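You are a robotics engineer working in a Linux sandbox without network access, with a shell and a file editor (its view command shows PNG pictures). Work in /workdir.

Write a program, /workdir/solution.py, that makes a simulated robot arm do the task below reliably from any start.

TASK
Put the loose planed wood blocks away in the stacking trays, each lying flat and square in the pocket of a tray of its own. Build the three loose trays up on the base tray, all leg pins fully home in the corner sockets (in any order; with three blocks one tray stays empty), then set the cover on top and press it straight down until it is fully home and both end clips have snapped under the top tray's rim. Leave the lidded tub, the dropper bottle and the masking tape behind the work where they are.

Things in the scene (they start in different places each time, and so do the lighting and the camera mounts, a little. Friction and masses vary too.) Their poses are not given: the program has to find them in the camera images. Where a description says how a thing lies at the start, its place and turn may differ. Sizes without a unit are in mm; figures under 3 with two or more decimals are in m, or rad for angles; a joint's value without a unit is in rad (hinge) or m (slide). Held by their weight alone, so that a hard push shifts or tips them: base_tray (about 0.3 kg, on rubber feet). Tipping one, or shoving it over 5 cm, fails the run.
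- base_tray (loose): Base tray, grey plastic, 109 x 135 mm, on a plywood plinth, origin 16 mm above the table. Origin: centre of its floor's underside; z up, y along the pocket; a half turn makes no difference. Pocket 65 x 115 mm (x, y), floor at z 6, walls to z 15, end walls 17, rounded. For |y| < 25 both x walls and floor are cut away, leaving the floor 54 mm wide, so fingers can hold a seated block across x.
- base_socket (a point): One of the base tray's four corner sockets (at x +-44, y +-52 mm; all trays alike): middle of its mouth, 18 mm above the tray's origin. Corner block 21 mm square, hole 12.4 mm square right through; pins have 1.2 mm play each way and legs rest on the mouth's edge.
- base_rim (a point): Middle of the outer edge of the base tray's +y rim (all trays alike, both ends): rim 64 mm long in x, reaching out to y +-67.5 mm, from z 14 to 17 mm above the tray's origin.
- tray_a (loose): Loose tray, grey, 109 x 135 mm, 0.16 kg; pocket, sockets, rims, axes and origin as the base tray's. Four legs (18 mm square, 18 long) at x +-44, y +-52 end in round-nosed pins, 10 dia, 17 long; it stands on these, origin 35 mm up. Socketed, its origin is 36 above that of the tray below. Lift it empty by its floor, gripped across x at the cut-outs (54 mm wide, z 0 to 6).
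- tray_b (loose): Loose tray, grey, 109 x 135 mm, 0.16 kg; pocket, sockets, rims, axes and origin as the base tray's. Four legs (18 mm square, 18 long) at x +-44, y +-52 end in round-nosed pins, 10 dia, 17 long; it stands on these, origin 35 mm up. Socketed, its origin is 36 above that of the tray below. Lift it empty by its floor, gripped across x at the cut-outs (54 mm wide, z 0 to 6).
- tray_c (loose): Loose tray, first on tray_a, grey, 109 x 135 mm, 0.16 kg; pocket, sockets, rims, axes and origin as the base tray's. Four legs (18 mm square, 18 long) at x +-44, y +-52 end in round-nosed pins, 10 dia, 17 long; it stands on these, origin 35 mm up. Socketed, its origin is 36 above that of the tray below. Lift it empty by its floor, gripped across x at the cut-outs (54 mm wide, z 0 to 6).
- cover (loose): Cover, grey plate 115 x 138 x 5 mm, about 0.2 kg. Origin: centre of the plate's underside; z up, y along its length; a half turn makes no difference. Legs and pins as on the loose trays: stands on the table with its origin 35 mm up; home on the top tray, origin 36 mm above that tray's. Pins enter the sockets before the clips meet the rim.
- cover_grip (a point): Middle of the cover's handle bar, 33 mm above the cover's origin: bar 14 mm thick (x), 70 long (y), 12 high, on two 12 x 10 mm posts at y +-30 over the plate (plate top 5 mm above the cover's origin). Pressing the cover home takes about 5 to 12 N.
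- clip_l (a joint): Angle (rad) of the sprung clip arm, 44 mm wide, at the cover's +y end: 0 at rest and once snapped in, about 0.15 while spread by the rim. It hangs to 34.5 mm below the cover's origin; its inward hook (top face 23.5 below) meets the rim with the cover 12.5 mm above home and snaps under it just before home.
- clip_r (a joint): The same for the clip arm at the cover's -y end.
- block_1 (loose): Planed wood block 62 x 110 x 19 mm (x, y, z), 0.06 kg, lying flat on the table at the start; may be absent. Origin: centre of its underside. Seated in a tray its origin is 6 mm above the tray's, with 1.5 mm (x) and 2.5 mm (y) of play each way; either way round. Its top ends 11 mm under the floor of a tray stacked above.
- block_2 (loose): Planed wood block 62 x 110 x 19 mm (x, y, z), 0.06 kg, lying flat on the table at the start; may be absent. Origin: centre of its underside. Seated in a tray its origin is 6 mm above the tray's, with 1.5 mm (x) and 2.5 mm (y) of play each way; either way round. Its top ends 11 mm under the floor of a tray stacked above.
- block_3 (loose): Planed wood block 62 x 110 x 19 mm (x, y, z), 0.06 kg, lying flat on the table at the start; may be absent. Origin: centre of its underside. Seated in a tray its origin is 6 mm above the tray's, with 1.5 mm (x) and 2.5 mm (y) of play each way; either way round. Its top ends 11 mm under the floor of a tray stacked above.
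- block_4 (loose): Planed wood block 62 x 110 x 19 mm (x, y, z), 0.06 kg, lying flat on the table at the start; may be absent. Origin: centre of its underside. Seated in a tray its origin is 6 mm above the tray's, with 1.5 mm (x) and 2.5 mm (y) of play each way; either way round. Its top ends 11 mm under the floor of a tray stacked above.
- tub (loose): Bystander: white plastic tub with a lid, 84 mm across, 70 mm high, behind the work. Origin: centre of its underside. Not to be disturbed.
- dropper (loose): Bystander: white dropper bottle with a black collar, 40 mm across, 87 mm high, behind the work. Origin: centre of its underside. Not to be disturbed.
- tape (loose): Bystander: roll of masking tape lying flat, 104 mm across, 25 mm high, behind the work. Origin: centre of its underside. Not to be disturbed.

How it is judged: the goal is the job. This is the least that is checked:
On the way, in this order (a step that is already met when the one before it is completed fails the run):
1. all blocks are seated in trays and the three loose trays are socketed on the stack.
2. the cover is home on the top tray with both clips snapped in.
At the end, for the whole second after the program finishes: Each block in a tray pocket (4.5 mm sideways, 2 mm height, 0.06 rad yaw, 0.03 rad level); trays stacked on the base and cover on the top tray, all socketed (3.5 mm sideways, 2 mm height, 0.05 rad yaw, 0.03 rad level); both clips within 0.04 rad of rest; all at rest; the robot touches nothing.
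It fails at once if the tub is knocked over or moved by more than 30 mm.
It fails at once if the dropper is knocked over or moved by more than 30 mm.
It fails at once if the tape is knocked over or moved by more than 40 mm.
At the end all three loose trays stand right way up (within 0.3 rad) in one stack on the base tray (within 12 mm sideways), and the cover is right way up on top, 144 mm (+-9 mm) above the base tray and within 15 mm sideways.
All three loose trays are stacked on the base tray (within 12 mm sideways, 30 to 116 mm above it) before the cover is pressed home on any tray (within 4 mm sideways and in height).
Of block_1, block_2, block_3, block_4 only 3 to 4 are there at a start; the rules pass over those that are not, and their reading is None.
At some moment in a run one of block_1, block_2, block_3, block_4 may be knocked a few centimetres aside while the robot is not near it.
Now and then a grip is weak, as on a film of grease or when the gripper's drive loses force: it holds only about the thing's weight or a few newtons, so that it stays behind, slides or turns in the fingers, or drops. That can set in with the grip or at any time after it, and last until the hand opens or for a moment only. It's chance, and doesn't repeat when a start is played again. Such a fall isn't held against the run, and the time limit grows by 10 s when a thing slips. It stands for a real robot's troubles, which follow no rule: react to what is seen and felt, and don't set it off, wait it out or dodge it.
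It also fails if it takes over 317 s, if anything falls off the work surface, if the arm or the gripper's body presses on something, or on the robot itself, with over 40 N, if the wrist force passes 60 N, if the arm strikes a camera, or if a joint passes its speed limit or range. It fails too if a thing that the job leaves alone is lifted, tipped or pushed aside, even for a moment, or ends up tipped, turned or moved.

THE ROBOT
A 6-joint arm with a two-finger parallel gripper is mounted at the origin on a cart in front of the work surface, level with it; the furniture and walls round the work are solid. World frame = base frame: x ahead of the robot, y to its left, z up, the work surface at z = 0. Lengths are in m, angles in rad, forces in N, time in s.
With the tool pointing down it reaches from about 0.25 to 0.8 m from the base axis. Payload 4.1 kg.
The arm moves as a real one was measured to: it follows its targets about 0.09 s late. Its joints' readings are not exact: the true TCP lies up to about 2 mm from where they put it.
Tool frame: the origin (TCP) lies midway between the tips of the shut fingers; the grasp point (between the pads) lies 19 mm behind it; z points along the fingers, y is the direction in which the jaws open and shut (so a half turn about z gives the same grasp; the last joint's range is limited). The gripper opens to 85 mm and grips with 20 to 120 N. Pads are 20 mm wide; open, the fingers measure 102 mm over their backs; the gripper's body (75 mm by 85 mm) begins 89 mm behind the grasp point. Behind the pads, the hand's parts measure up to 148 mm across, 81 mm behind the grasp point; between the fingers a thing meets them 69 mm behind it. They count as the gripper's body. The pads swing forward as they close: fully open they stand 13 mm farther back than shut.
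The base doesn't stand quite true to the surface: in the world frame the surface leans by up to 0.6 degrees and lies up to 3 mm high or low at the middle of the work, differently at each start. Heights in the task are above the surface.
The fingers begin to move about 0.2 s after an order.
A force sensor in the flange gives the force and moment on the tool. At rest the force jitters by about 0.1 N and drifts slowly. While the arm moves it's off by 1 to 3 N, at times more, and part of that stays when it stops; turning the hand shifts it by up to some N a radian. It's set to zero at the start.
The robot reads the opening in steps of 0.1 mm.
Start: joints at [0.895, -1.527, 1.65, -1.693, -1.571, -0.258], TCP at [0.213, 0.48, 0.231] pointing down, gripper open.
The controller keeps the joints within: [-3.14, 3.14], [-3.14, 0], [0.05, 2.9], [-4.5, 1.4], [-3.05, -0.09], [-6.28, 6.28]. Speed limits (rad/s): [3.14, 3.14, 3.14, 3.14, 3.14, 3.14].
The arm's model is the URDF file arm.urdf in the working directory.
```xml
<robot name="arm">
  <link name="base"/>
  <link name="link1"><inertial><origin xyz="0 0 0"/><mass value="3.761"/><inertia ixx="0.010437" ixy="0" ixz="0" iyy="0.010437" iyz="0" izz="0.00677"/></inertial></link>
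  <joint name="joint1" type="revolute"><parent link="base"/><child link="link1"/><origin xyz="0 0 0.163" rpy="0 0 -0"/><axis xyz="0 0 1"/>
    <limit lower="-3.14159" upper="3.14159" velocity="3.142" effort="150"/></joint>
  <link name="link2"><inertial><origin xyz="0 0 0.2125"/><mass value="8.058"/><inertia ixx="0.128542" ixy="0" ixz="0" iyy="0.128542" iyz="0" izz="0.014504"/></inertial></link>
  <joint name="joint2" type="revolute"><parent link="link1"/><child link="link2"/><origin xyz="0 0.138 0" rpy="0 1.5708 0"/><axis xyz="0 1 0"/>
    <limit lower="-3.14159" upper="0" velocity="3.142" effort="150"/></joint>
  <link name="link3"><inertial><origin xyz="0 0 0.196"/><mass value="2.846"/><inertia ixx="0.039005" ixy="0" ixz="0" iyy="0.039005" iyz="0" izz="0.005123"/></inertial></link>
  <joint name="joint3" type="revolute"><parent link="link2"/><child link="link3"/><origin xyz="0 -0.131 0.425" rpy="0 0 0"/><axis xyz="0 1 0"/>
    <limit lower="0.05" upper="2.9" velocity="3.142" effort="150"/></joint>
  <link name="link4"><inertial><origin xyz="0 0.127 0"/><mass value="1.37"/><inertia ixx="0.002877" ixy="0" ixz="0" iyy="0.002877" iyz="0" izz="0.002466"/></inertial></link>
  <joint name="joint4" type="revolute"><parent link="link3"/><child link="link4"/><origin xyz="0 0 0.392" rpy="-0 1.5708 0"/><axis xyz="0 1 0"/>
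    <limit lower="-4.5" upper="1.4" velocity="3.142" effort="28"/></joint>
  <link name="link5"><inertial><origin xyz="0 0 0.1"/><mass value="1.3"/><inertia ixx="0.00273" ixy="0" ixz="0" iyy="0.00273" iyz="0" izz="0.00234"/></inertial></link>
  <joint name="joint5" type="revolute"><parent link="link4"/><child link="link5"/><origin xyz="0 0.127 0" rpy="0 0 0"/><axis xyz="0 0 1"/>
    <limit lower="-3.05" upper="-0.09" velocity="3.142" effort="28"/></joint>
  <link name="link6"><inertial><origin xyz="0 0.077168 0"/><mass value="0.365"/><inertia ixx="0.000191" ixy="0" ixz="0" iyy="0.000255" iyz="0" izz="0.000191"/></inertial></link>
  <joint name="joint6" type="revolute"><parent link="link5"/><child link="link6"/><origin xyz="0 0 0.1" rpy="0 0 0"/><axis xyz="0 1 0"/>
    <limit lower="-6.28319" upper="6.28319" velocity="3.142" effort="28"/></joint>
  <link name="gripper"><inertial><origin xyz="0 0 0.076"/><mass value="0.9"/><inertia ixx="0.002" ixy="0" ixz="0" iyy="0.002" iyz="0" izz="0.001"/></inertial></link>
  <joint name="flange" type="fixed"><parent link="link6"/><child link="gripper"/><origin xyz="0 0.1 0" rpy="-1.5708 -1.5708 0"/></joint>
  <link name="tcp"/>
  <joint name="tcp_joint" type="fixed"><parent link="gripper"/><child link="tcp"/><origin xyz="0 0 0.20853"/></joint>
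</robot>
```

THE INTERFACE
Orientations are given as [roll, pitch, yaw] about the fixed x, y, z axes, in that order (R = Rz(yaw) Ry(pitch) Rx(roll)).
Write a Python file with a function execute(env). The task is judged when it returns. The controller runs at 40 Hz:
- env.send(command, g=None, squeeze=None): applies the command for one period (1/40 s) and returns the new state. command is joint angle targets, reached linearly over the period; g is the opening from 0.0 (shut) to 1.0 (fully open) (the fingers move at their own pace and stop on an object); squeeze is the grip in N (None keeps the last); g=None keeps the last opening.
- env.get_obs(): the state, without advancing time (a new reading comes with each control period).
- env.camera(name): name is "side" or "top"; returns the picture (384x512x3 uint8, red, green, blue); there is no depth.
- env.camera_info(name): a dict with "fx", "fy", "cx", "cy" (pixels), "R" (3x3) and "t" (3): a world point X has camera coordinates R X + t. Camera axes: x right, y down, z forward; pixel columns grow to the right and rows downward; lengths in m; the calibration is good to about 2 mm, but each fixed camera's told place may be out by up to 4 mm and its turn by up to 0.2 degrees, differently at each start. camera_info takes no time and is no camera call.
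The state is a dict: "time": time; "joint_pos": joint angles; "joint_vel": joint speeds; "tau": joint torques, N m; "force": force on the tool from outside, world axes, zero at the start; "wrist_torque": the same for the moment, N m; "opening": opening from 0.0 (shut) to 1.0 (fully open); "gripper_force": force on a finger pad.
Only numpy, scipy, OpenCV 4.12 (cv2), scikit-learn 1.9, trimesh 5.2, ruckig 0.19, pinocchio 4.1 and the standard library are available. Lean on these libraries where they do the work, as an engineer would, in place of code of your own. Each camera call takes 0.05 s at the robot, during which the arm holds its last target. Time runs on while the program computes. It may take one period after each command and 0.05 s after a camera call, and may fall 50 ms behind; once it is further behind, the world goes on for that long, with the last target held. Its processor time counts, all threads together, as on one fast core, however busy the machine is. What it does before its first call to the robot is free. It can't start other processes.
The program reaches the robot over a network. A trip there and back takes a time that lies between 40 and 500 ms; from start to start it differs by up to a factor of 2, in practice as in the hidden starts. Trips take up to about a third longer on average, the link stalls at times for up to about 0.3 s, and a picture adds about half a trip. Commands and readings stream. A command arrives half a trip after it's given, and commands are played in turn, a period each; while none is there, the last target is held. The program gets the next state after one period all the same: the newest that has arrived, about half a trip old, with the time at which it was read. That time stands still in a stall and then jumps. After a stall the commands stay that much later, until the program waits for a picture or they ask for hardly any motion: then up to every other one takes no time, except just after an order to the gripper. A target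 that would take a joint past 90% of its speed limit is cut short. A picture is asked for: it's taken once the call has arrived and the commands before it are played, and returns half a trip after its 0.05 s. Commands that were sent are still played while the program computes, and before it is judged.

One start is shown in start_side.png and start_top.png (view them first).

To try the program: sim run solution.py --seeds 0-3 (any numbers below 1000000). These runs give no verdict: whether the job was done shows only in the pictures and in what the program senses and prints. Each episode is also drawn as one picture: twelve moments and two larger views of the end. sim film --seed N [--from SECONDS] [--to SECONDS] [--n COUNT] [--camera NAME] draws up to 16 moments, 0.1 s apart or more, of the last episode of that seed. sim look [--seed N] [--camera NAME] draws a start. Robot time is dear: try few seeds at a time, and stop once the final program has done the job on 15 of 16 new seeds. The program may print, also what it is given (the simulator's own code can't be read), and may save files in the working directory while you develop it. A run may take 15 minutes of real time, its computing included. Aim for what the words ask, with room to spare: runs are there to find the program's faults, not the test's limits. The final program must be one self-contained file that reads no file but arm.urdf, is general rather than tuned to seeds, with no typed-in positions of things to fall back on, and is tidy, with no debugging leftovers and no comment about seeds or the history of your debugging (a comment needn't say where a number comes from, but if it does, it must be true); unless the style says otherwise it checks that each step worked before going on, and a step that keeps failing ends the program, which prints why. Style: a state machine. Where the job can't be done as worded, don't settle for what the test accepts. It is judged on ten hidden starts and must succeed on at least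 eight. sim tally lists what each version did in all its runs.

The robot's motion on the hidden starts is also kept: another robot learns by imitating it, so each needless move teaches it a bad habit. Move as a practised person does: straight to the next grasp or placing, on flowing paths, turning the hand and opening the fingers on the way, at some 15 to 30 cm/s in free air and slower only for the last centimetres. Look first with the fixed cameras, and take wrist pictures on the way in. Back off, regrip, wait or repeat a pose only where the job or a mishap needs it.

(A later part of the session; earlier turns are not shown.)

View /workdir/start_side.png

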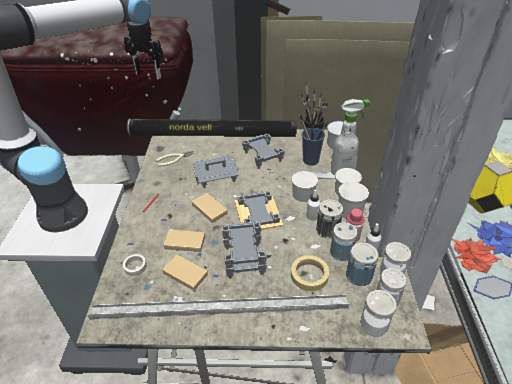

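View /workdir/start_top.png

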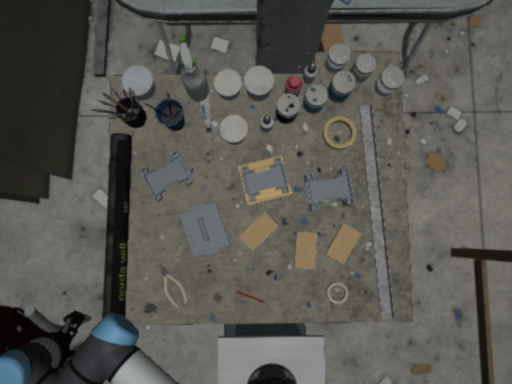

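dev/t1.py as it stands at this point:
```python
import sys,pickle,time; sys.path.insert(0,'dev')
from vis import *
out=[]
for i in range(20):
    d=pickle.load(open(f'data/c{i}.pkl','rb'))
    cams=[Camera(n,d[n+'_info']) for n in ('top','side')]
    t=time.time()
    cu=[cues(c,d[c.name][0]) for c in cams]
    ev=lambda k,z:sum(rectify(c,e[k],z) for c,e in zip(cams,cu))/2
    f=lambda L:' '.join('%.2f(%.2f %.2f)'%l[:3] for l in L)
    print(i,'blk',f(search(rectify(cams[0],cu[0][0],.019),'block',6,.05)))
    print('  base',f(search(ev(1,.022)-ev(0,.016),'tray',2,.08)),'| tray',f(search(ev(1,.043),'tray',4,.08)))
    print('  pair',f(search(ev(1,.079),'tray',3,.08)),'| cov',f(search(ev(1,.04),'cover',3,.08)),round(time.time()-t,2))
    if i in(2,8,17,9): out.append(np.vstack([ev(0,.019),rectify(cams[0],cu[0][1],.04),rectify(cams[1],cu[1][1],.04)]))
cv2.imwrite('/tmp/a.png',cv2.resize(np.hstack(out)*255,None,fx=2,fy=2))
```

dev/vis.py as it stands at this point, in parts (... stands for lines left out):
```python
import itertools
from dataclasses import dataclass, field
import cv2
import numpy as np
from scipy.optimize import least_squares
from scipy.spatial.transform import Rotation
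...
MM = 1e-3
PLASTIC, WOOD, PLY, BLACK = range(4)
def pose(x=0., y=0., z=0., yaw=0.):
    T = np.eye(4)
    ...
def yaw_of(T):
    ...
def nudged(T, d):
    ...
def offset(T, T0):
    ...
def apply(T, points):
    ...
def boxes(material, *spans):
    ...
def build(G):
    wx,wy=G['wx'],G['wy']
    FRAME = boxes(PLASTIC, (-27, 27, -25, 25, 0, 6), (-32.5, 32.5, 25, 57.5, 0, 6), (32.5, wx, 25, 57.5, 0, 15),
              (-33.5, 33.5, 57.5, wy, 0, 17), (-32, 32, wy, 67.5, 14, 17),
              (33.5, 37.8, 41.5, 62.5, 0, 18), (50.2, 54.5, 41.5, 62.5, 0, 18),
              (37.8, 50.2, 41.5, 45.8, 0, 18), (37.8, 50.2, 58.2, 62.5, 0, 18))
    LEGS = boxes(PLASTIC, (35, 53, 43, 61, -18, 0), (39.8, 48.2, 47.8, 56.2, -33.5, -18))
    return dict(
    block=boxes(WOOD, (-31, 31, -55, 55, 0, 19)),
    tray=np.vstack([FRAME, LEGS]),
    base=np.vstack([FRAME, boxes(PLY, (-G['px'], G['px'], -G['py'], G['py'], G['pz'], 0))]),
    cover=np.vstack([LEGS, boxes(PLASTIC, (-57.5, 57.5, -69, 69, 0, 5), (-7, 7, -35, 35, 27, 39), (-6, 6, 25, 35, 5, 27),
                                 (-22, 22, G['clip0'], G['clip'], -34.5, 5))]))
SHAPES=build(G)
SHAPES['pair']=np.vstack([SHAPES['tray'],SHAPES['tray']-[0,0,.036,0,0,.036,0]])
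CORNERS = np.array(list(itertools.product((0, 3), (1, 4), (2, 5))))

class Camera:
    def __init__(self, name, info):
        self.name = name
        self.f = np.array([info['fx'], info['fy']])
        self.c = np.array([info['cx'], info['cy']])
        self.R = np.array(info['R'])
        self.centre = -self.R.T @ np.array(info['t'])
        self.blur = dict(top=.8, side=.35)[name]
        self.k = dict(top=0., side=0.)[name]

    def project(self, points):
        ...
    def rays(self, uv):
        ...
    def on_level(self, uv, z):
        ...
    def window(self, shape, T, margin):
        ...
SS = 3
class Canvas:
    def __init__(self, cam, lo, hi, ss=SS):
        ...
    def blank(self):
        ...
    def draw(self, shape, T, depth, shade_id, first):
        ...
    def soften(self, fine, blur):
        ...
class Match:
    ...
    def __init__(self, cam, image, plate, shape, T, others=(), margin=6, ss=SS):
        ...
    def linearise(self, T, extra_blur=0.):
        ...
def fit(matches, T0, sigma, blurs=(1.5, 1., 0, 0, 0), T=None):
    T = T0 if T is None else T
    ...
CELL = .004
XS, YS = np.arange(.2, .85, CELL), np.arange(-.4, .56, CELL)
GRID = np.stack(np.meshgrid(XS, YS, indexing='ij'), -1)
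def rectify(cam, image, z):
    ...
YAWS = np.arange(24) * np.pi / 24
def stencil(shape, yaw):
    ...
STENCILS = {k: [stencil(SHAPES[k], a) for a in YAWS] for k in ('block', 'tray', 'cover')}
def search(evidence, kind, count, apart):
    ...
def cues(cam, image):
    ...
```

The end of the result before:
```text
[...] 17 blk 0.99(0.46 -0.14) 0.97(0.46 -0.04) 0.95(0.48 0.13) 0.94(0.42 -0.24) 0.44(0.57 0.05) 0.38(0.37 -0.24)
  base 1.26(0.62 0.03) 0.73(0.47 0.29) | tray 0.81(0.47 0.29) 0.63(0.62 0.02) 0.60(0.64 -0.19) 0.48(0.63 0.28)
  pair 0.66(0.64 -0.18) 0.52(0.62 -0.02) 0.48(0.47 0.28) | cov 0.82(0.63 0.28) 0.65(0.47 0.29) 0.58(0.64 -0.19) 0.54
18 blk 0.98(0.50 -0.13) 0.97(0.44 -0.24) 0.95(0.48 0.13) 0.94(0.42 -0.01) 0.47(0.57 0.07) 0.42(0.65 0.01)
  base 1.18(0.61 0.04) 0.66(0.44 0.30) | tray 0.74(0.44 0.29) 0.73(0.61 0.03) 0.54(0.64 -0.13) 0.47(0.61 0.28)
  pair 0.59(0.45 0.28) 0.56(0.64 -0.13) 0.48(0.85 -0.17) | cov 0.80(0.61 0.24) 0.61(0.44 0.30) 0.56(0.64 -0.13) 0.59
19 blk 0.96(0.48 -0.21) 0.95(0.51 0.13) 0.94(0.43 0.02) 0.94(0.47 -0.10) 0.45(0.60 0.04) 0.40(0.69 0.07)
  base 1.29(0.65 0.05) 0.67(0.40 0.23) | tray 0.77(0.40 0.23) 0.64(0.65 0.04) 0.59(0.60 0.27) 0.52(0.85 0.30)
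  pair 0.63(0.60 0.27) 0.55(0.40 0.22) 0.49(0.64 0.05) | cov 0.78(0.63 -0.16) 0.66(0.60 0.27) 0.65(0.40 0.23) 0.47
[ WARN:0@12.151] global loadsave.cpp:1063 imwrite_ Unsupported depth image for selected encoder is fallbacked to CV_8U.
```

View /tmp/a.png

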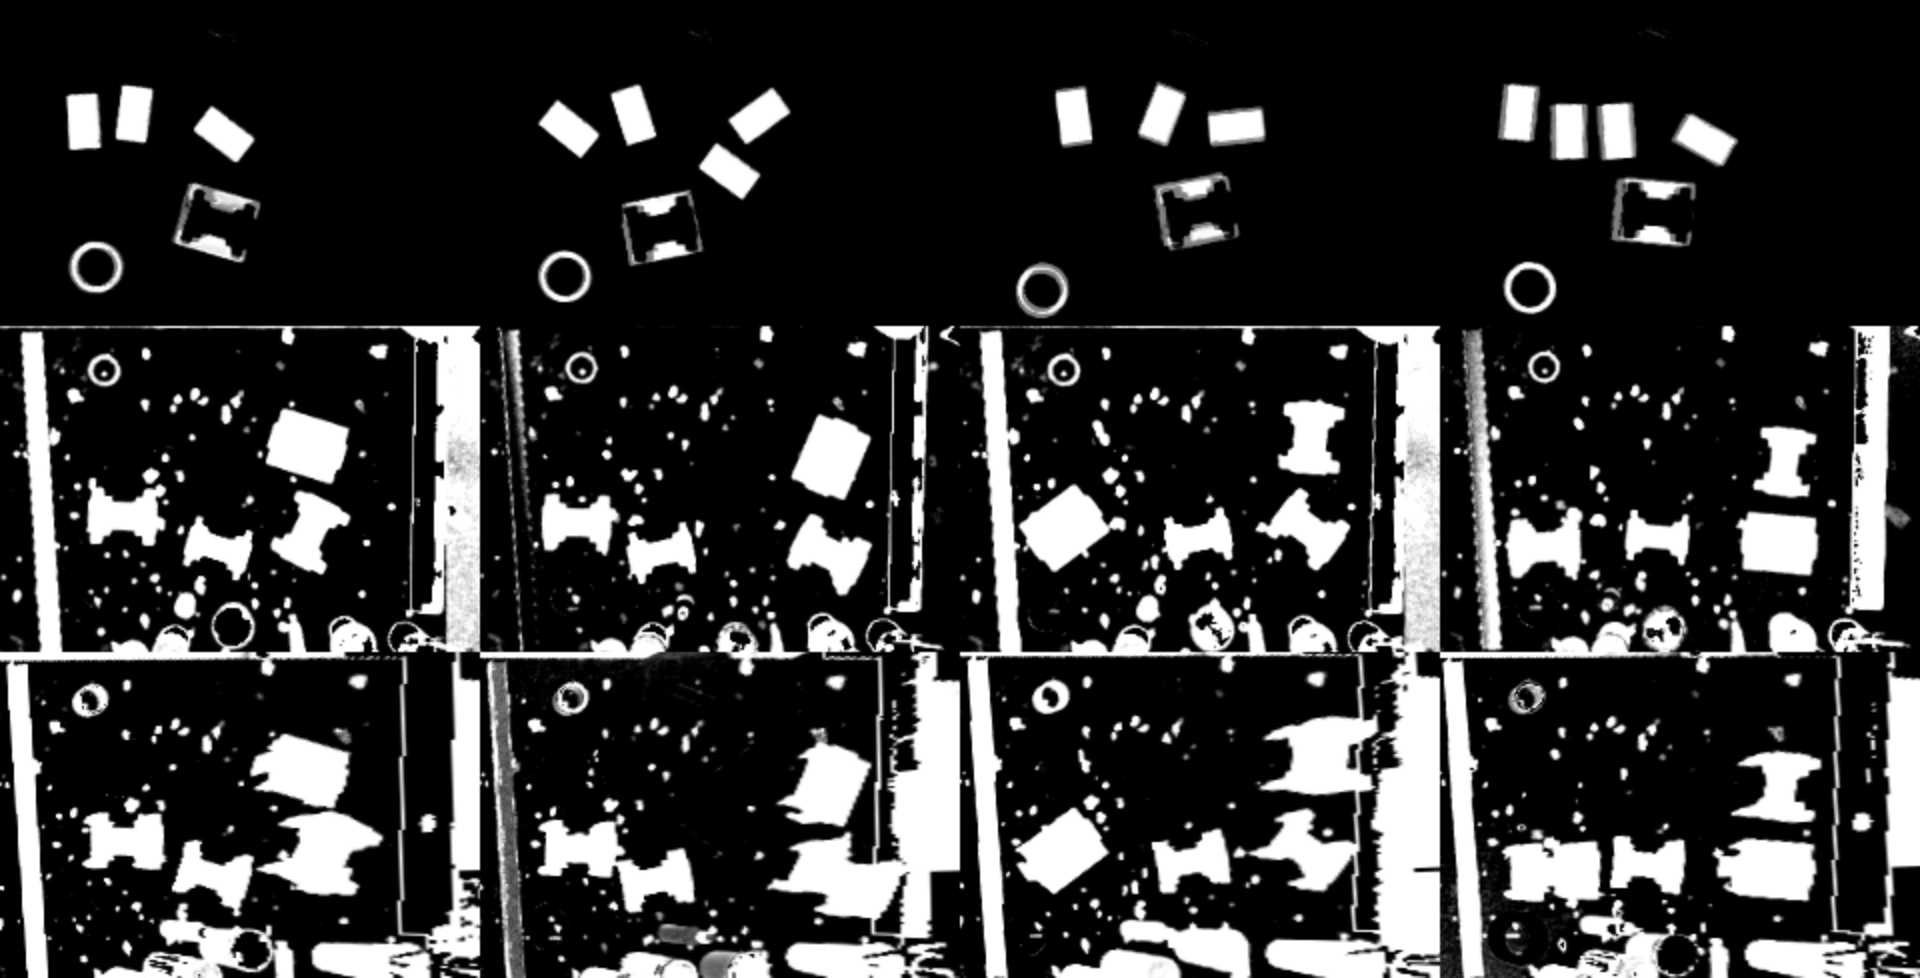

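```bash
cd /workdir; cat > dev/t2.py <<'E'
import sys,pickle,time; sys.path.insert(0,'dev')
from vis import *
import vis
REST=dict(block=0,base=.016,tray=.035,pair=.071,cover=.035)
FLAT=np.array([.02,.02,1e-5,1e-5,1e-5,.3])
def make_plate(cam,image,bodies,grow):
    lo,hi=np.array([0,0]),np.array([512,384])
    c=Canvas(cam,lo,hi,1); d,ids=c.blank()
    for s,T in bodies: c.draw(s,T,d,ids,1)
    hole=cv2.dilate(ids,np.ones((grow,grow)))>0
    keep=(~hole).astype(np.float32)[...,None].repeat(3,-1)
    sm=cv2.medianBlur(image,9).astype(np.float32)*keep
    num=cv2.blur(sm,(11,11))+.01*cv2.blur(sm,(71,71)); den=cv2.blur(keep,(11,11))+.01*cv2.blur(keep,(71,71))
    return np.where(hole[...,None],num/(den+1e-9),image).astype(np.float32)
def survey(d):
    cams=[Camera(n,d[n+'_info']) for n in ('top','side')]; top,side=cams
    ims=[d[c.name][0] for c in cams]
    wood,grey=cues(top,ims[0])
    B=[['block',pose(x,y,0,a)] for s,x,y,a in search(rectify(top,wood,.019),'block',4,.05) if s>.65]
    s,x,y,a=search(rectify(top,grey,.022)-rectify(top,wood,.016),'tray',1,.08)[0]; B.append(['base',pose(x,y,.016,a)])
    g=rectify(top,grey,.04)
    s,x,y,a=search(g,'cover',1,.08)[0]; B.append(['cover',pose(x,y,.035,a)])
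    tr=[t for t in search(g,'tray',6,.09) if all(np.hypot(*(T[:2,3]-t[1:3]))>.09 for k,T in B[-2:])][:2]
    sc=[s]+[t[0] for t in tr]
    opts=[]
    for s,x,y,a in tr:
        uv=top.project(np.array([x,y,.04]))
        opts.append([[k,pose(*top.on_level(uv,z)[:2],REST[k],a)] for k,z in(('tray',.04),('pair',.066))])
    plates=[make_plate(c,im,[(SHAPES[k],T) for k,T in B+[o for oo in opts for o in oo]],9) for c,im in zip(cams,ims)]
    gains=[]
    for oo in opts:
        gg=[]
        for o in oo:
            m=Match(side,ims[1],plates[1],SHAPES[o[0]],o[1],[(SHAPES[k],T) for k,T in B],ss=2,margin=8)
            fit([m],o[1],FLAT,(2,1.5,1,.5)); gg.append(m.gain)
        gains.append(gg)
    j=int(gains[1][1]-gains[1][0]>gains[0][1]-gains[0][0])
    B+=[opts[j][1],opts[1-j][0]]
    per=[]
    for c,im,pl in zip(cams,ims,plates):
        P=[T for k,T in B]; cost=[0]*len(B)
        for rep,bl in enumerate([(2,1.5,1,.5),(0,0,0,0)]):
            if rep: pl=make_plate(c,im,[(SHAPES[b[0]],T) for b,T in zip(B,P)],5)
            for i,(k,_) in enumerate(B):
                m=Match(c,im,pl,SHAPES[k],P[i],[(SHAPES[B[j][0]],P[j]) for j in range(len(B)) if j!=i],ss=2+rep,margin=8-3*rep)
                P[i],C=fit([m],P[i],FLAT,bl); cost[i]=m.cost/len(m.err)
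                if rep: MS.append((c.name,k,m))
        per.append(P)
    return cams,B,per,sc,gains
MS=[]
if __name__=='__main__':
  R=[]
  for i in range(20):
    d=pickle.load(open(f'data/c{i}.pkl','rb')); t=time.time()
    cams,B,per,sc,gains=survey(d)
    print(i,np.round(sc,2),np.round(gains).ravel(),round(time.time()-t,2),'dyaw',' '.join('%.1f'%np.degrees(yaw_of(a)-yaw_of(b)) for a,b in zip(*per)))
    R.append((cams,B,per))
  pickle.dump(R,open('data/fits.pkl','wb'))
  rows=[]
  for n in('top','side'):
    for sel in (0,5):
      tiles=[]
      for k in REST:
        m=[m for a,b,m in MS if a==n and b==k][sel]
        tiles.append(np.vstack([cv2.resize(np.clip(a,0,255)[...,::-1],(380,260),interpolation=0) for a in(m.image*(1.5 if n=='top' else 1),128+2*(m.image-m.pred))]))
      rows.append(np.hstack(tiles))
  cv2.imwrite('/tmp/a.png',np.vstack(rows[1:]).astype(np.uint8))
E
OMP_NUM_THREADS=1 python dev/t2.py
```

View /tmp/a.png

```text
0 [0.88 0.81 0.8 ] [ 692. 1408. 2137. 1130.] 1.83 dyaw 0.4 1.4 -0.0 0.8 0.5 -0.0 -0.0 0.4
1 [0.81 0.89 0.75] [ 735.  190.  865. 1822.] 1.83 dyaw -0.2 0.2 -0.2 -0.2 0.1 0.3 -0.2 0.0
2 [0.89 0.87 0.81] [2012.  632.  797. 2030.] 1.65 dyaw 0.4 -0.8 -0.2 -0.3 0.3 -0.3 -0.3
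3 [0.9  0.87 0.72] [ 876.  658.  776. 1927.] 1.57 dyaw -0.1 -0.9 -1.2 -0.1 -1.2 -0.4 -0.3
4 [0.87 0.84 0.76] [1373.  330.  753. 2010.] 1.92 dyaw -1.1 0.1 -0.1 -0.1 0.1 -0.1 -0.0 0.1
5 [0.91 0.95 0.67] [1177.  712.  711. 2262.] 1.83 dyaw -0.1 -0.4 -0.2 -0.4 -0.8 -0.2 -0.3
6 [0.85 0.81 0.65] [1065.  836.   69.   39.] 1.74 dyaw 0.5 0.4 0.5 0.3 0.2 -1.3 0.4
7 [0.84 0.84 0.7 ] [1142.  910.  624. 2327.] 1.8 dyaw -0.3 -0.1 -0.1 0.2 0.2 0.3 0.1 -0.2
8 [0.94 0.92 0.73] [1429.  348.  745. 1850.] 1.75 dyaw 0.1 0.1 0.0 0.4 0.0 0.9 0.3 0.0
9 [0.82 0.87 0.78] [1315.  852.  627. 1908.] 1.71 dyaw -0.1 0.1 0.4 -0.1 0.1 0.2 -0.2
10 [0.91 0.81 0.79] [1460.  908.  697. 1233.] 1.79 dyaw 0.0 -0.1 -0.2 0.3 -0.1 0.4 0.2 -0.1
11 [0.91 0.94 0.69] [ 783.  256. 2271. 3737.] 1.63 dyaw -0.0 -0.2 -0.2 0.1 -0.0 -0.5 0.1
12 [0.79 0.84 0.73] [ 977. 1032.  806. 1646.] 1.81 dyaw -0.1 -0.1 0.5 0.1 0.3 0.1 0.4 0.1
13 [0.82 0.75 0.75] [ 423. 1563. 2196. 1201.] 1.48 dyaw -0.5 -0.6 0.1 -0.3 -0.6 -0.4 -0.5
14 [0.88 0.83 0.69] [1886.  967.  554. 1483.] 1.64 dyaw -0.4 0.2 -0.3 -0.6 -0.0 -0.0 -0.1 -0.1
15 [0.79 0.9  0.66] [1170. 1039.  487. 1870.] 1.62 dyaw -0.5 -0.9 0.3 0.2 0.0 0.0 -0.0
16 [0.85 0.78 0.75] [ 660. 1758. 1509.  283.] 1.69 dyaw 0.1 -0.3 0.1 -0.1 -0.2 -0.1 -0.2
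17 [0.89 0.93 0.77] [ 841.  923. 1899. 3285.] 1.66 dyaw -1.0 -1.1 -0.5 -0.2 -0.6 -0.5 -0.2 -0.2
18 [0.9  0.97 0.64] [1156.  563.  619. 2119.] 1.8 dyaw -1.7 -0.6 -0.2 -0.8 -0.2 -0.4 0.2 -0.4
19 [0.85 0.93 0.83] [1004.  648.  629. 1231.] 1.55 dyaw -0.8 -0.0 -0.1 -0.4 0.1 0.3 -0.0 -0.4
```

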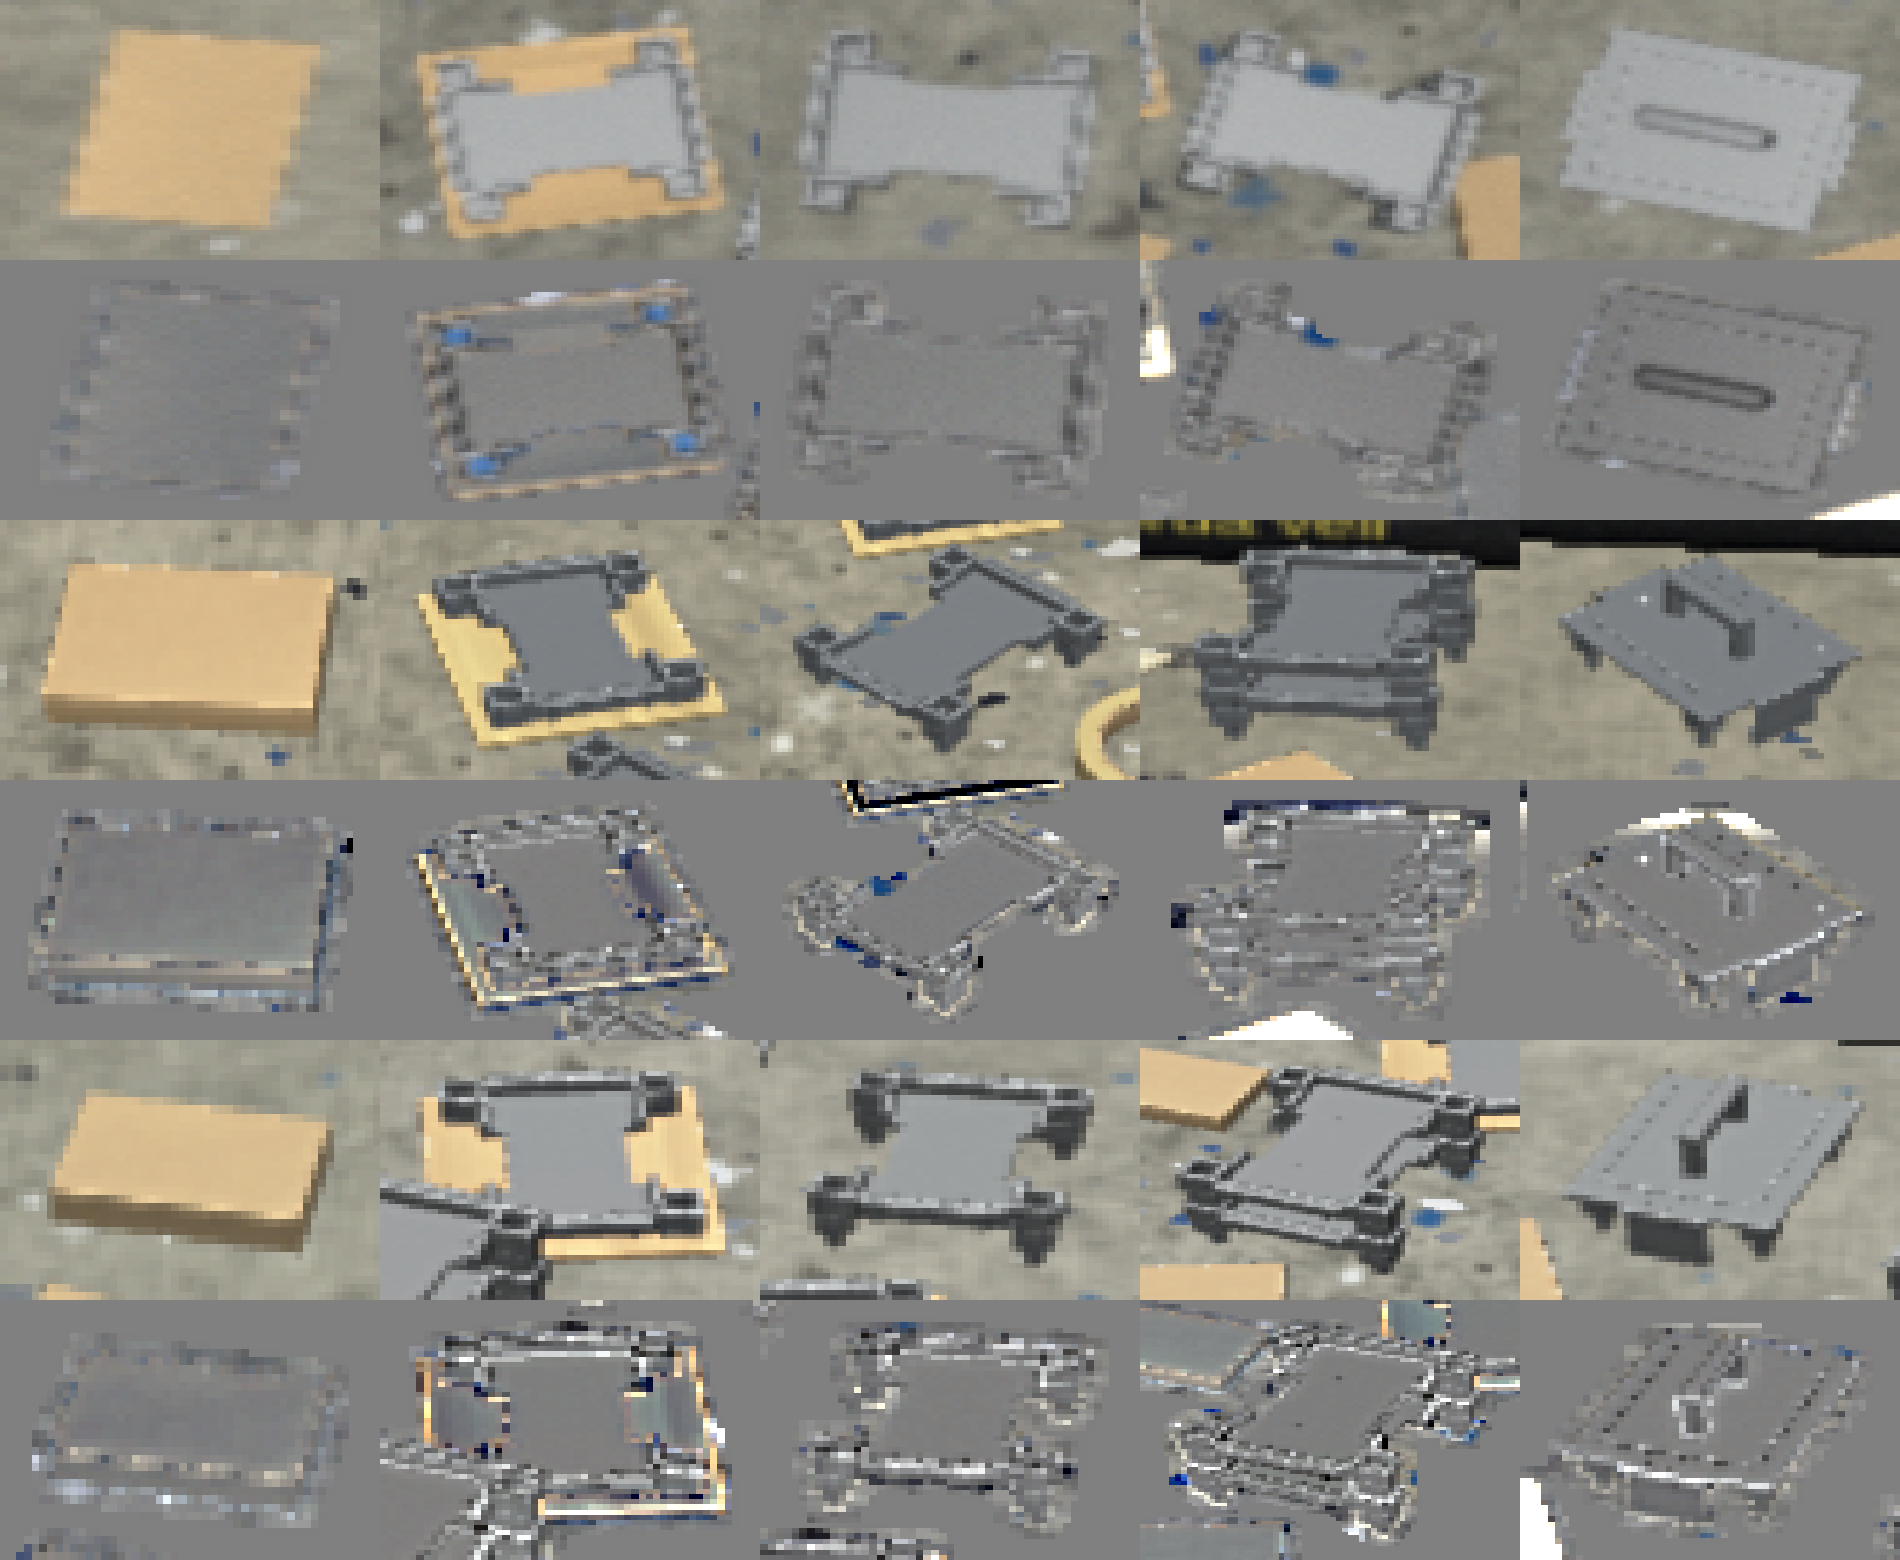

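```bash
cd /workdir; python - <<'E'
import re
s=open('dev/vis.py').read()
a=s.index("G=dict(");b=s.index("SHAPES=build")
s=s[:a]+'''G=dict(wx=36.,wy=61.,px=62.,py=72.,pz=-12.,pt=0.,clip=73.,clip0=69.,ct=5.,wz=15.,ez=17.,wi=32.5,ei=57.5,pin=4.2,pinz=-33.5,hole=6.2,fx=32.5,bar=6.5,cx=57.5,cy=69.,ch=5.,bx=31.,by=55.,bz=19.,sb=.35,sp=.0,tb=.8,leg=9.,rim=67.5)
def build(G):
    g=type('g',(),G)
    h=g.hole
    FRAME = np.vstack([boxes(PLASTIC, (-27, 27, -25, 25, 0, 6), (-g.fx, g.fx, 25, 57.5, 0, 6),
               (-32, 32, g.wy, g.rim, 14, 17),
              (33.5, 44-h, 41.5, 62.5, 0, 18), (44+h, 54.5, 41.5, 62.5, 0, 18),
              (44-h, 44+h, 41.5, 52-h, 0, 18), (44-h, 44+h, 52+h, 62.5, 0, 18)),
              boxes(BLACK,(g.wi, g.wx, 25, 57.5, 0, g.wz),(-33.5, 33.5, g.ei, g.wy, 0, g.ez))])
    LEGS = boxes(PLASTIC, (44-g.leg, 44+g.leg, 52-g.leg, 52+g.leg, -18, 0), (44-g.pin, 44+g.pin, 52-g.pin, 52+g.pin, g.pinz, -18))
    S=dict(
    block=boxes(WOOD, (-g.bx, g.bx, -g.by, g.by, 0, g.bz)),
    tray=np.vstack([FRAME, LEGS]),
    base=np.vstack([FRAME, boxes(PLY, (-g.px, g.px, -g.py, g.py, g.pz, g.pt)),boxes(PLASTIC,(37,51,45,59,0,1))]),
    cover=np.vstack([LEGS, boxes(PLASTIC, (-g.cx, g.cx, -g.cy, g.cy, 0, g.ch), (-6, 6, 25, 35, 5, 27),
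                                 (-22, 22, g.clip0, g.clip, -34.5, g.ct)),boxes(BLACK,(-g.bar, g.bar, -35, 35, 27, 39))]))
    S['pair']=np.vstack([S['tray'],S['tray']-[0,0,.036,0,0,.036,0]])
    return S
'''+s[b:]
open('dev/vis.py','w').write(s)
E
cat > dev/t3.py <<'E'
import sys,pickle,time; sys.path.insert(0,'dev')
from vis import *
import vis
from t2 import make_plate,FLAT
from multiprocessing import Pool
R=pickle.load(open('data/fits.pkl','rb'))
D=[pickle.load(open(f'data/c{i}.pkl','rb')) for i in range(20)]
def job(a):
    i,G,kinds,refit,per=a
    S=build(G); cams,B,_=R[i]; tot=0
    for c,P in zip(cams,per):
        im=D[i][c.name][0].astype(np.float32); c.blur=G['sb'] if c.name=='side' else G['tb']
        if c.name=='side' and G['sp']>0: im=cv2.GaussianBlur(im,(0,0),G['sp'])
        pl=make_plate(c,im.astype(np.uint8),[(SHAPES[b[0]],T) for b,T in zip(B,P)],5)
        for j,(k,_) in enumerate(B):
            if k not in kinds: continue
            m=Match(c,im,pl,S[k],P[j],[(S[B[l][0]],P[l]) for l in range(len(B)) if l!=j],margin=6,ss=4)
            P[j],_=fit([m],P[j],FLAT,(0,)*refit)
            m.linearise(P[j]); tot+=m.cost+np.log1p(((m.image-m.pred)[~m.near]**2).mean(1)/225).sum()*0
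    return tot,per
if __name__=='__main__':
    G['sp']=.6;G['sb']=.65
    ids=[0,1,2,3,4,5,7,8,9,13,16,17]; PER={i:R[i][2] for i in ids}
    pool=Pool(4)
    def ev(G,kinds,refit=1,keep=False):
        o=pool.map(job,[(i,G,kinds,refit,PER[i]) for i in ids])
        if keep: PER.update({i:p[1] for i,p in zip(ids,o)})
        return sum(p[0] for p in o)
    T=['tray','base']
    plan=[('sb',.08,T),('tb',.08,T),('px',1,['base']),('py',1,['base']),('pz',1.5,['base']),('pt',1,['base'])]+[(k,.7,T) for k in'wx wy wz ez wi ei pin pinz hole leg rim'.split()]+[(k,.8,['cover']) for k in 'clip clip0 ct bar cx cy ch'.split()]+[(k,.5,['block']) for k in('bx','by','bz')]
    for rep in range(3):
        print(ev(G,list(SHAPES),2,True))
        for k,h,kinds in plan:
            a,b,c=[ev({**G,k:G[k]+s*h},kinds) for s in(-1,0,1)]
            cur=a+c-2*b
            G[k]=round(G[k]+h*float(np.clip((a-c)/(2*cur) if cur>0 else np.sign(a-c),-1.5,1.5)),2)
        print(G,flush=True)
E
time OMP_NUM_THREADS=1 python dev/t3.py
```

```text
35490.60114101876
{'wx': 37.05, 'wy': 62.01, 'px': 62.33, 'py': 70.5, 'pz': -11.31, 'pt': -0.8, 'clip': 74.2, 'clip0': 68.61, 'ct': 4.63, 'wz': 14.07, 'ez': 16.89, 'wi': 32.75, 'ei': 57.77, 'pin': 3.21, 'pinz': -32.86, 'hole': 6.31, 'fx': 32.5, 'bar': 6.65, 'cx': 56.3, 'cy': 69.23, 'ch': 3.8, 'bx': 30.85, 'by': 54.65, 'bz': 18.25, 'sb': 0.57, 'sp': 0.6, 'tb': 0.76, 'leg': 7.95, 'rim': 67.49}
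31188.668063208257
{'wx': 37.71, 'wy': 61.97, 'px': 62.27, 'py': 70.74, 'pz': -11.57, 'pt': -2.3, 'clip': 74.18, 'clip0': 68.53, 'ct': 3.43, 'wz': 14.44, 'ez': 16.85, 'wi': 32.82, 'ei': 57.82, 'pin': 3.42, 'pinz': -32.4, 'hole': 6.3, 'fx': 32.5, 'bar': 6.58, 'cx': 56.32, 'cy': 68.79, 'ch': 2.65, 'bx': 30.89, 'by': 54.75, 'bz': 17.5, 'sb': 0.58, 'sp': 0.6, 'tb': 0.71, 'leg': 8.01, 'rim': 67.51}
29946.852138523456
{'wx': 37.61, 'wy': 62.05, 'px': 62.38, 'py': 70.73, 'pz': -11.75, 'pt': -3.8, 'clip': 74.08, 'clip0': 68.37, 'ct': 2.23, 'wz': 14.44, 'ez': 16.79, 'wi': 32.72, 'ei': 57.82, 'pin': 3.56, 'pinz': -31.94, 'hole': 6.28, 'fx': 32.5, 'bar': 6.81, 'cx': 56.2, 'cy': 68.64, 'ch': 2.26, 'bx': 30.95, 'by': 54.8, 'bz': 17.14, 'sb': 0.58, 'sp': 0.6, 'tb': 0.72, 'leg': 8.01, 'rim': 67.57}

real	3m36.855s
user	12m32.815s
sys	0m47.396s
```

```bash
cd /workdir; sed -i "s/^G=dict(.*/G=dict(wx=37.5,wy=62.,px=62.4,py=70.7,pz=-12.,pt=-4.,clip=74.,clip0=69.,ct=4.,wz=14.5,ez=17.,wi=32.5,ei=57.5,pin=3.7,pinz=-33.,hole=6.2,fx=32.5,bar=7,cx=57.,cy=69.,ch=5.,bx=31.,by=55.,bz=19.,sb=.58,sp=.6,tb=.72,leg=8.4,rim=67.5)/; s/top=.8, side=.35/top=.72, side=.58/" dev/vis.py
sed -i "s/    ims=\[d\[c.name\]\[0\] for c in cams\]/    ims=[d['top'][0],cv2.GaussianBlur(d['side'][0],(0,0),.6)]/; s/search(g,'tray',6,.09) if all/search(g,'tray',8,.09) if t[2]>-.27 and t[1]<.8 and all/" dev/t2.py
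OMP_NUM_THREADS=1 python dev/t2.py
sed -i "s/    for rep in range(3):/    plan=plan[2:6]\n    for rep in range(4):/; s/G\['sp'\]=.6;G\['sb'\]=.65/pass/" dev/t3.py;  OMP_NUM_THREADS=1 python dev/t3.py | cut -c1-100
cat > dev/t4.py <<'E'
import sys,pickle,time,copy; sys.path.insert(0,'dev')
from vis import *
R=pickle.load(open('data/fits.pkl','rb'))
MID=dict(block=.014,base=.008,tray=.005,pair=-.005,cover=.004)
KI=list(MID)
def bundle(cams,B,per,ks,dz):
    mids=[np.array([apply(T,np.array([0,0,MID[b[0]]])) for b,T in zip(B,P)]) for P in per]
    obs=[c.project(m) for c,m in zip(cams,mids)]
    z=mids[0][:,2]+np.array([dz[KI.index(b[0])] for b in B])
    def res(x):
        xy=x[15:].reshape(-1,2); X=np.c_[xy,z+x[12]+(xy-[.55,.05])@x[13:15]]
        r=[]
        for j,c in enumerate(cams):
            c2=copy.copy(c); c2.k=ks[j]; c2.centre=c.centre+x[6*j:6*j+3]; c2.R=cv2.Rodrigues(x[6*j+3:6*j+6])[0]@c.R
            r.append((c2.project(X)-obs[j]).ravel()/.12)
        return np.r_[r[0],r[1],x[:15]/np.r_[[.002]*3,[.0015]*3,[.002]*3,[.0015]*3,.0017,.005,.005]]
    x=np.r_[np.zeros(15),mids[0][:,:2].ravel()]
    s=least_squares(res,x,method='lm',x_scale=1e-3)
    return s.x,s.fun,len(B)
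f=lambda p:np.concatenate([bundle(*r,p[:2],np.r_[p[2:4],0,p[4:]])[1] for r in R])
print('k=0',np.sum(f(np.zeros(6))**2))
s=least_squares(f,np.zeros(6)+1e-4,diff_step=.05,x_scale=[.01,.01,1e-3,1e-3,1e-3,1e-3],max_nfev=8); p=s.x;print(p,np.sum(s.fun**2),np.sqrt(np.diag(np.linalg.inv(s.jac.T@s.jac))))
np.set_printoptions(precision=1,suppress=True,linewidth=200)
for r in R:
    x,fu,n=bundle(*r,p[:2],np.r_[p[2:4],0,p[4:]]); print(x[:15]*1e3,'rms px %.2f max %.2f'%(fu[:4*n].std()*.12,abs(fu[:4*n]).max()*.12))
E
python dev/t4.py
```

```text
0 [0.85 0.81 0.8 ] [ 745. 1427. 2282. 1294.] 1.66 dyaw 0.3 1.8 0.0 0.9 0.3 -0.4 0.0 0.4
1 [0.8  0.9  0.77] [ 734.  220.  932. 1888.] 1.66 dyaw -0.2 0.3 -0.1 -0.2 -0.0 0.2 -0.2 0.1
2 [0.89 0.86 0.81] [2169.  745.  886. 2135.] 1.53 dyaw 0.3 -0.8 -0.2 -0.3 -0.2 -0.5 -0.3
3 [0.9  0.88 0.71] [ 928.  732.  957. 2144.] 1.57 dyaw -0.1 -0.9 -1.2 0.0 -0.7 -0.5 -0.2
4 [0.87 0.84 0.78] [1466.  424.  796. 2091.] 1.67 dyaw -1.1 0.1 -0.0 -0.1 0.1 0.1 -0.1 0.1
5 [0.91 0.95 0.68] [1230.  844.  931. 2619.] 1.6 dyaw -0.2 -0.4 -0.3 0.1 -0.8 -0.1 -0.3
6 [0.86 0.82 0.62] [1123.  896. 1286. 2732.] 1.53 dyaw 0.7 0.4 0.8 0.4 0.1 0.5 0.3
7 [0.84 0.85 0.7 ] [1135.  983.  929. 2591.] 1.75 dyaw -0.1 -0.0 -0.3 0.2 0.1 0.0 0.2 -0.3
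8 [0.94 0.91 0.74] [1493.  506.  743. 1946.] 1.8 dyaw 0.1 0.2 -0.0 0.5 0.2 0.7 0.3 0.2
9 [0.82 0.88 0.77] [1337.  867.  740. 1948.] 1.6 dyaw 0.0 0.2 0.4 -0.0 0.4 0.4 -0.1
10 [0.87 0.81 0.78] [1519. 1080.  713. 1244.] 1.66 dyaw 0.1 -0.1 -0.3 0.3 -0.1 0.6 0.1 0.0
11 [0.92 0.94 0.7 ] [ 776.  247. 2438. 3932.] 1.65 dyaw 0.0 -0.1 0.0 -0.1 0.1 -0.3 0.0
12 [0.8  0.85 0.75] [ 983. 1075.  852. 1697.] 1.74 dyaw -0.5 -0.0 0.4 0.1 0.2 0.1 0.2 0.1
13 [0.82 0.76 0.75] [ 606. 1618. 2393. 1472.] 1.63 dyaw -0.5 -0.6 0.1 -0.3 -0.6 -0.4 -0.4
14 [0.88 0.83 0.7 ] [2012. 1138.  711. 1525.] 1.76 dyaw -0.5 0.1 -0.2 -0.6 0.1 -0.4 0.1 -0.1
15 [0.8  0.91 0.67] [1182. 1075.  661. 1993.] 1.73 dyaw -0.6 -1.0 0.4 0.1 0.2 0.2 -0.0
16 [0.85 0.79 0.76] [ 763. 1868. 1678.  448.] 1.75 dyaw 0.2 -0.2 0.1 -0.1 -0.0 -0.1 -0.3
17 [0.9  0.93 0.77] [ 842. 1015. 2118. 3497.] 1.69 dyaw -1.0 -1.2 -0.5 -0.1 -0.3 -0.3 -0.1 -0.1
18 [0.9  0.97 0.65] [1178.  679.  791. 2377.] 1.67 dyaw -1.8 -0.6 -0.2 -0.8 -0.2 -0.5 -0.1 -0.5
19 [0.85 0.94 0.83] [1046.  767.  691. 1240.] 1.72 dyaw -0.7 -0.1 0.1 -0.4 -0.1 0.4 0.1 -0.3
30917.80240687608
{'wx': 37.5, 'wy': 62.0, 'px': 62.49, 'py': 70.46, 'pz': -11.85, 'pt': -4.98, 'clip': 74.0, 'clip0':
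30801.612162711972
{'wx': 37.5, 'wy': 62.0, 'px': 62.54, 'py': 70.2, 'pz': -11.99, 'pt': -5.27, 'clip': 74.0, 'clip0': 
30779.640986975803
{'wx': 37.5, 'wy': 62.0, 'px': 62.54, 'py': 70.09, 'pz': -12.0, 'pt': -5.38, 'clip': 74.0, 'clip0': 
30771.075678078218
{'wx': 37.5, 'wy': 62.0, 'px': 62.55, 'py': 70.04, 'pz': -12.03, 'pt': -5.42, 'clip': 74.0, 'clip0':
k=0 189.68155625964363
[-0.00109853  0.00387302 -0.00061968 -0.00029848 -0.00026422  0.00037891] 164.6638346123421 [0.03017771 0.02979168 0.00022021 0.00022363 0.00025744 0.00026525]
[ 1.1 -1.4  1.  -1.  -1.1 -0.5 -1.1  1.4  0.6 -0.9  0.8  0.7 -1.1 -6.7  1.9] rms px 0.05 max 0.10
[-1.   0.8 -1.1  0.6  0.8  0.6  1.  -0.8  0.5  0.8 -1.2 -0.5  0.4 -1.5  6. ] rms px 0.03 max 0.08
[-0.2  0.2 -0.1  0.1  0.3  1.4  0.2 -0.2 -0.1  0.7 -0.9 -1.3  0.2  4.8  6.7] rms px 0.03 max 0.05
[ 0.3  0.  -0.9 -0.3 -0.1 -1.  -0.3 -0.   1.3 -0.9  1.4  0.2 -0.3  5.6 -1.9] rms px 0.04 max 0.10
[ 1.  -1.3  1.4 -0.9 -0.8  2.  -1.   1.3 -0.5 -0.4 -1.1 -1.  -0.7 -6.1  0.8] rms px 0.04 max 0.08
[-0.  -0.6  1.   0.  -0.4  1.3  0.   0.6 -0.6  0.7 -1.  -0.8 -0.3  0.2  8.2] rms px 0.04 max 0.09
[ 0.7  1.   0.1 -0.6  0.7 -2.  -0.7 -1.  -1.1  1.4  1.7  1.7  0.7 -5.4  1.7] rms px 0.04 max 0.07
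[-0.5  0.   0.4  0.4 -0.1 -1.   0.5 -0.  -1.   1.2  0.5  0.6  0.5  1.5  6.8] rms px 0.03 max 0.07
[ 0.3  0.3 -0.4 -0.2  0.3 -0.6 -0.3 -0.3  0.4 -0.   0.6  0.6 -0.1 -2.7 -0.7] rms px 0.02 max 0.04
[-1.6  0.3 -0.8  1.1  0.3  1.2  1.6 -0.3  0.7 -0.3 -2.4 -0.5  0.  -6.6 -1.3] rms px 0.04 max 0.06
[-0.3  0.6  0.5  0.3  0.3  0.2  0.3 -0.6 -1.3  1.3 -0.7  0.3  0.5 -5.2  5. ] rms px 0.05 max 0.10
[ 1.9 -0.   0.3 -1.5  0.1  1.5 -1.9  0.  -0.4  0.1  0.5 -1.3  0.   3.9  0.4] rms px 0.04 max 0.09
[-2.3 -0.9  1.1  1.8 -0.7 -0.9  2.3  0.9 -1.2  0.4 -1.6  1.1  0.  -5.   1.5] rms px 0.03 max 0.09
[-0.6 -0.5  0.5  0.2 -0.1  1.3  0.6  0.5 -0.4  0.  -0.9 -1.4 -0.1  6.7 -0.4] rms px 0.05 max 0.14
[-0.  -1.5  0.6  0.1 -1.   0.   0.   1.6  0.7 -1.3  0.  -0.3 -0.9  4.4 -3.3] rms px 0.04 max 0.09
[ 0.1 -0.6 -0.6  0.1 -0.5 -0.4 -0.1  0.6  1.4 -0.4  0.4  0.2 -0.6  0.5  8. ] rms px 0.04 max 0.09
[ 1.5  1.  -0.8 -1.3  1.1  1.  -1.5 -1.   0.4  0.2  0.7 -0.9  0.3  1.3 -2.2] rms px 0.03 max 0.07
[ 0.2 -1.3  0.4 -0.2 -1.1  0.6 -0.2  1.3  0.8 -0.7 -0.2 -0.6 -0.9  2.3  6.3] rms px 0.03 max 0.07
[-0.7 -0.6  1.8  0.7 -0.8  0.7  0.7  0.6 -2.3  0.9 -1.  -0.4  0.4  3.8  3.7] rms px 0.05 max 0.11
[-0.3 -1.7  1.2  0.2 -1.3  0.4  0.3  1.7 -0.  -0.5 -0.4 -0.5 -0.9  3.8  4.3] rms px 0.04 max 0.10
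```

```bash
cd /workdir; sed -i "s/px=62.4,py=70.7,pz=-12.,pt=-4./px=62.5,py=70.,pz=-12.,pt=-5.5/" dev/vis.py
cat > dev/rec.py <<'E'
import pickle,time,numpy as np
class Rec:
    def __init__(s,env): s.env=env; s.log=[]; s.pics=[]; s.extra={}
    def send(s,q,g=None,squeeze=None):
        o=s.env.send(q,g=g,squeeze=squeeze); s.log.append((np.array(q),g,o)); return o
    def get_obs(s): return s.env.get_obs()
    def camera_info(s,n): return s.env.camera_info(n)
    def camera(s,n):
        im=s.env.camera(n); s.pics.append((n,im,s.env.get_obs(),len(s.log))); return im
    def save(s,tag):
        p='/workdir/data/%s_%d.pkl'%(tag,time.time()); print('saved',p)
        pickle.dump(dict(log=s.log,pics=s.pics,extra=s.extra,info={n:s.env.camera_info(n) for n in('top','side')}),open(p,'wb'))
E
cat > dev/probe.py <<'E'
import sys; sys.path.insert(0,'/workdir/dev')
from vis import *
from rec import Rec
import t2, pinocchio as pin, time
model=pin.buildModelFromUrdf('/workdir/arm.urdf'); data=model.createData(); fid=model.getFrameId('tcp')
def fk(q): pin.framesForwardKinematics(model,data,q); return data.oMf[fid].homogeneous.copy()
def ik(T,q):
    for _ in range(3):
        J=pin.computeFrameJacobian(model,data,q,fid,pin.LOCAL_WORLD_ALIGNED); q=q+np.linalg.solve(J,offset(T,fk(q)))
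    return q
def grip(z):
    G=np.eye(4); G[:3,:3]=[[0,1,0],[1,0,0],[0,0,-1]]; G[2,3]=z; return G
def execute(env):
    env=Rec(env); S=dict(q=env.get_obs()['joint_pos'].copy()); S['T']=fk(S['q'])
    def step(T,g=None,sq=None):
        S['q']=ik(T,S['q']); S['T']=T; return env.send(S['q'],g,sq)
    def near(T):
        T2=T@pose(yaw=np.pi); return min((T,T2),key=lambda A:np.linalg.norm(offset(A,S['T'])[3:]))
    def go(T,v=.2):
        T0=S['T']; d=offset(T,T0); n=int(40*max(np.linalg.norm(d[:3])/v+.3,np.linalg.norm(d[3:])/1.2))
        for u in np.arange(1,n+1)/n: step(nudged(T0,d*u**3*(10-15*u+6*u*u)))
    def hold(t,g=None,sq=None):
        for _ in range(int(t*40)): o=step(S['T'],g,sq)
        return o
    up=lambda T,z:nudged(T,np.r_[0,0,z,0,0,0])
    def look(): env.camera('side'); env.camera('top')
    def touch(v,lim,dist):
        f0=hold(.3)['force'].copy()
        for i in range(int(dist/v*40)):
            o=step(up(S['T'],-v/40))
            if o['force'][2]-f0[2]>lim: break
        print('touch at',fk(o['joint_pos'])[2,3],'cmd',S['T'][2,3],o['force']-f0); o=hold(.6); print(' then',fk(o['joint_pos'])[2,3],o['force']-f0,len(env.log))
    d={}
    for n in('top','side'): d[n]=[env.camera(n)]; d[n+'_info']=env.camera_info(n)
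    t=time.process_time(); cams,B,per,sc,gains=t2.survey(d); print('cpu',time.process_time()-t, hold(.5)['time'])
    P=per[0]; env.extra['B']=[(b[0],T) for b,T in zip(B,P)]
    base=P[[b[0] for b in B].index('base')]
    T=near(P[0]@grip(-.001)); go(up(T,.12)); go(up(T,.03)); hold(.2); look(); go(T)
    touch(.008,3,.03); go(T); hold(1.2,0.,40); look()
    go(up(T,.11)); T=near(base@pose(z=.006)@grip(-.001)); go(up(T,.09)); go(up(T,.025)); hold(.2); look()
    touch(.008,3,.03); hold(.8,1.); go(up(T,.12))
    T=near(P[-1]@grip(-.010)); go(up(T,.12)); go(up(T,.05)); hold(.2); look(); go(T); hold(1.2,0.,60); look()
    go(up(T,.11)); T=near(base@pose(z=.036)@grip(-.010)); go(up(T,.09)); go(up(T,.03)); hold(.2); look()
    touch(.008,4,.036); hold(.8,1.); go(up(T,.12)); look()
    env.save('probe')
E
sim run dev/probe.py --seeds 0; ls pics
```

```text
seed 0: stopped at 10.51 s: the force at the wrist passed 60 N (10.51 s, 0.78 s of it while the program computed)
  peaks (forces smoothed over 0.04 s; joint_speed as a share of its limit): {'wrist_N': 61.5, 'joint_speed': 0.41}
  printed:
    cpu 1.7653943 1.95
    touch at -0.01275148451498187 cmd -0.015600021080043767 [-2.15571142  0.85661721  7.99736396]
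seed 0 drawn, picture: /workdir/pics/film_21_0.png
1 run
film_21_0.png
look_1.png
look_2.png
```

```bash
cd /workdir; python - <<'E'
s=open('dev/probe.py').read()
s=s.replace("def execute(env):\n    env=Rec(env);","def execute(env):\n    env=Rec(env)\n    try: run(env)\n    finally: env.save('probe')\ndef run(env):\n   ").replace("\n    env.save('probe')\n","\n")
s=s.replace("touch(.008,3,.03); go(T); hold(1.2,0.,40)","hold(1.2,0.,20)").replace("hold(1.2,0.,60)","hold(1.2,0.,25)").replace("touch(.008","touch(.006")
open('dev/probe.py','w').write(s)
E
sim run dev/probe.py --seeds 0; ls data | grep probe
```

```text
seed 0: ran (37.78 s, 0.93 s of it while the program computed)
  peaks (forces smoothed over 0.04 s; joint_speed as a share of its limit): {'wrist_N': 19.69, 'joint_speed': 0.46}
  printed:
    cpu 1.7453581180000002 2.1
    touch at 0.03505821884297561 cmd 0.032649965087840974 [-0.59415887 -0.40931055  3.77246364]
     then 0.03443376215132132 [-4.71889328  0.36272433 19.11666281] 563
    touch at 0.05674914781883328 cmd 0.05399996508784105 [-1.6791561   1.26990532  4.71183052]
     then 0.053925400463137874 [-0.15682965  1.60384069  1.10285613] 1096
    saved /workdir/data/probe_1799216059.pkl
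seed 0 drawn, picture: /workdir/pics/film_22_0.png
1 run
probe_1799216059.pkl
```

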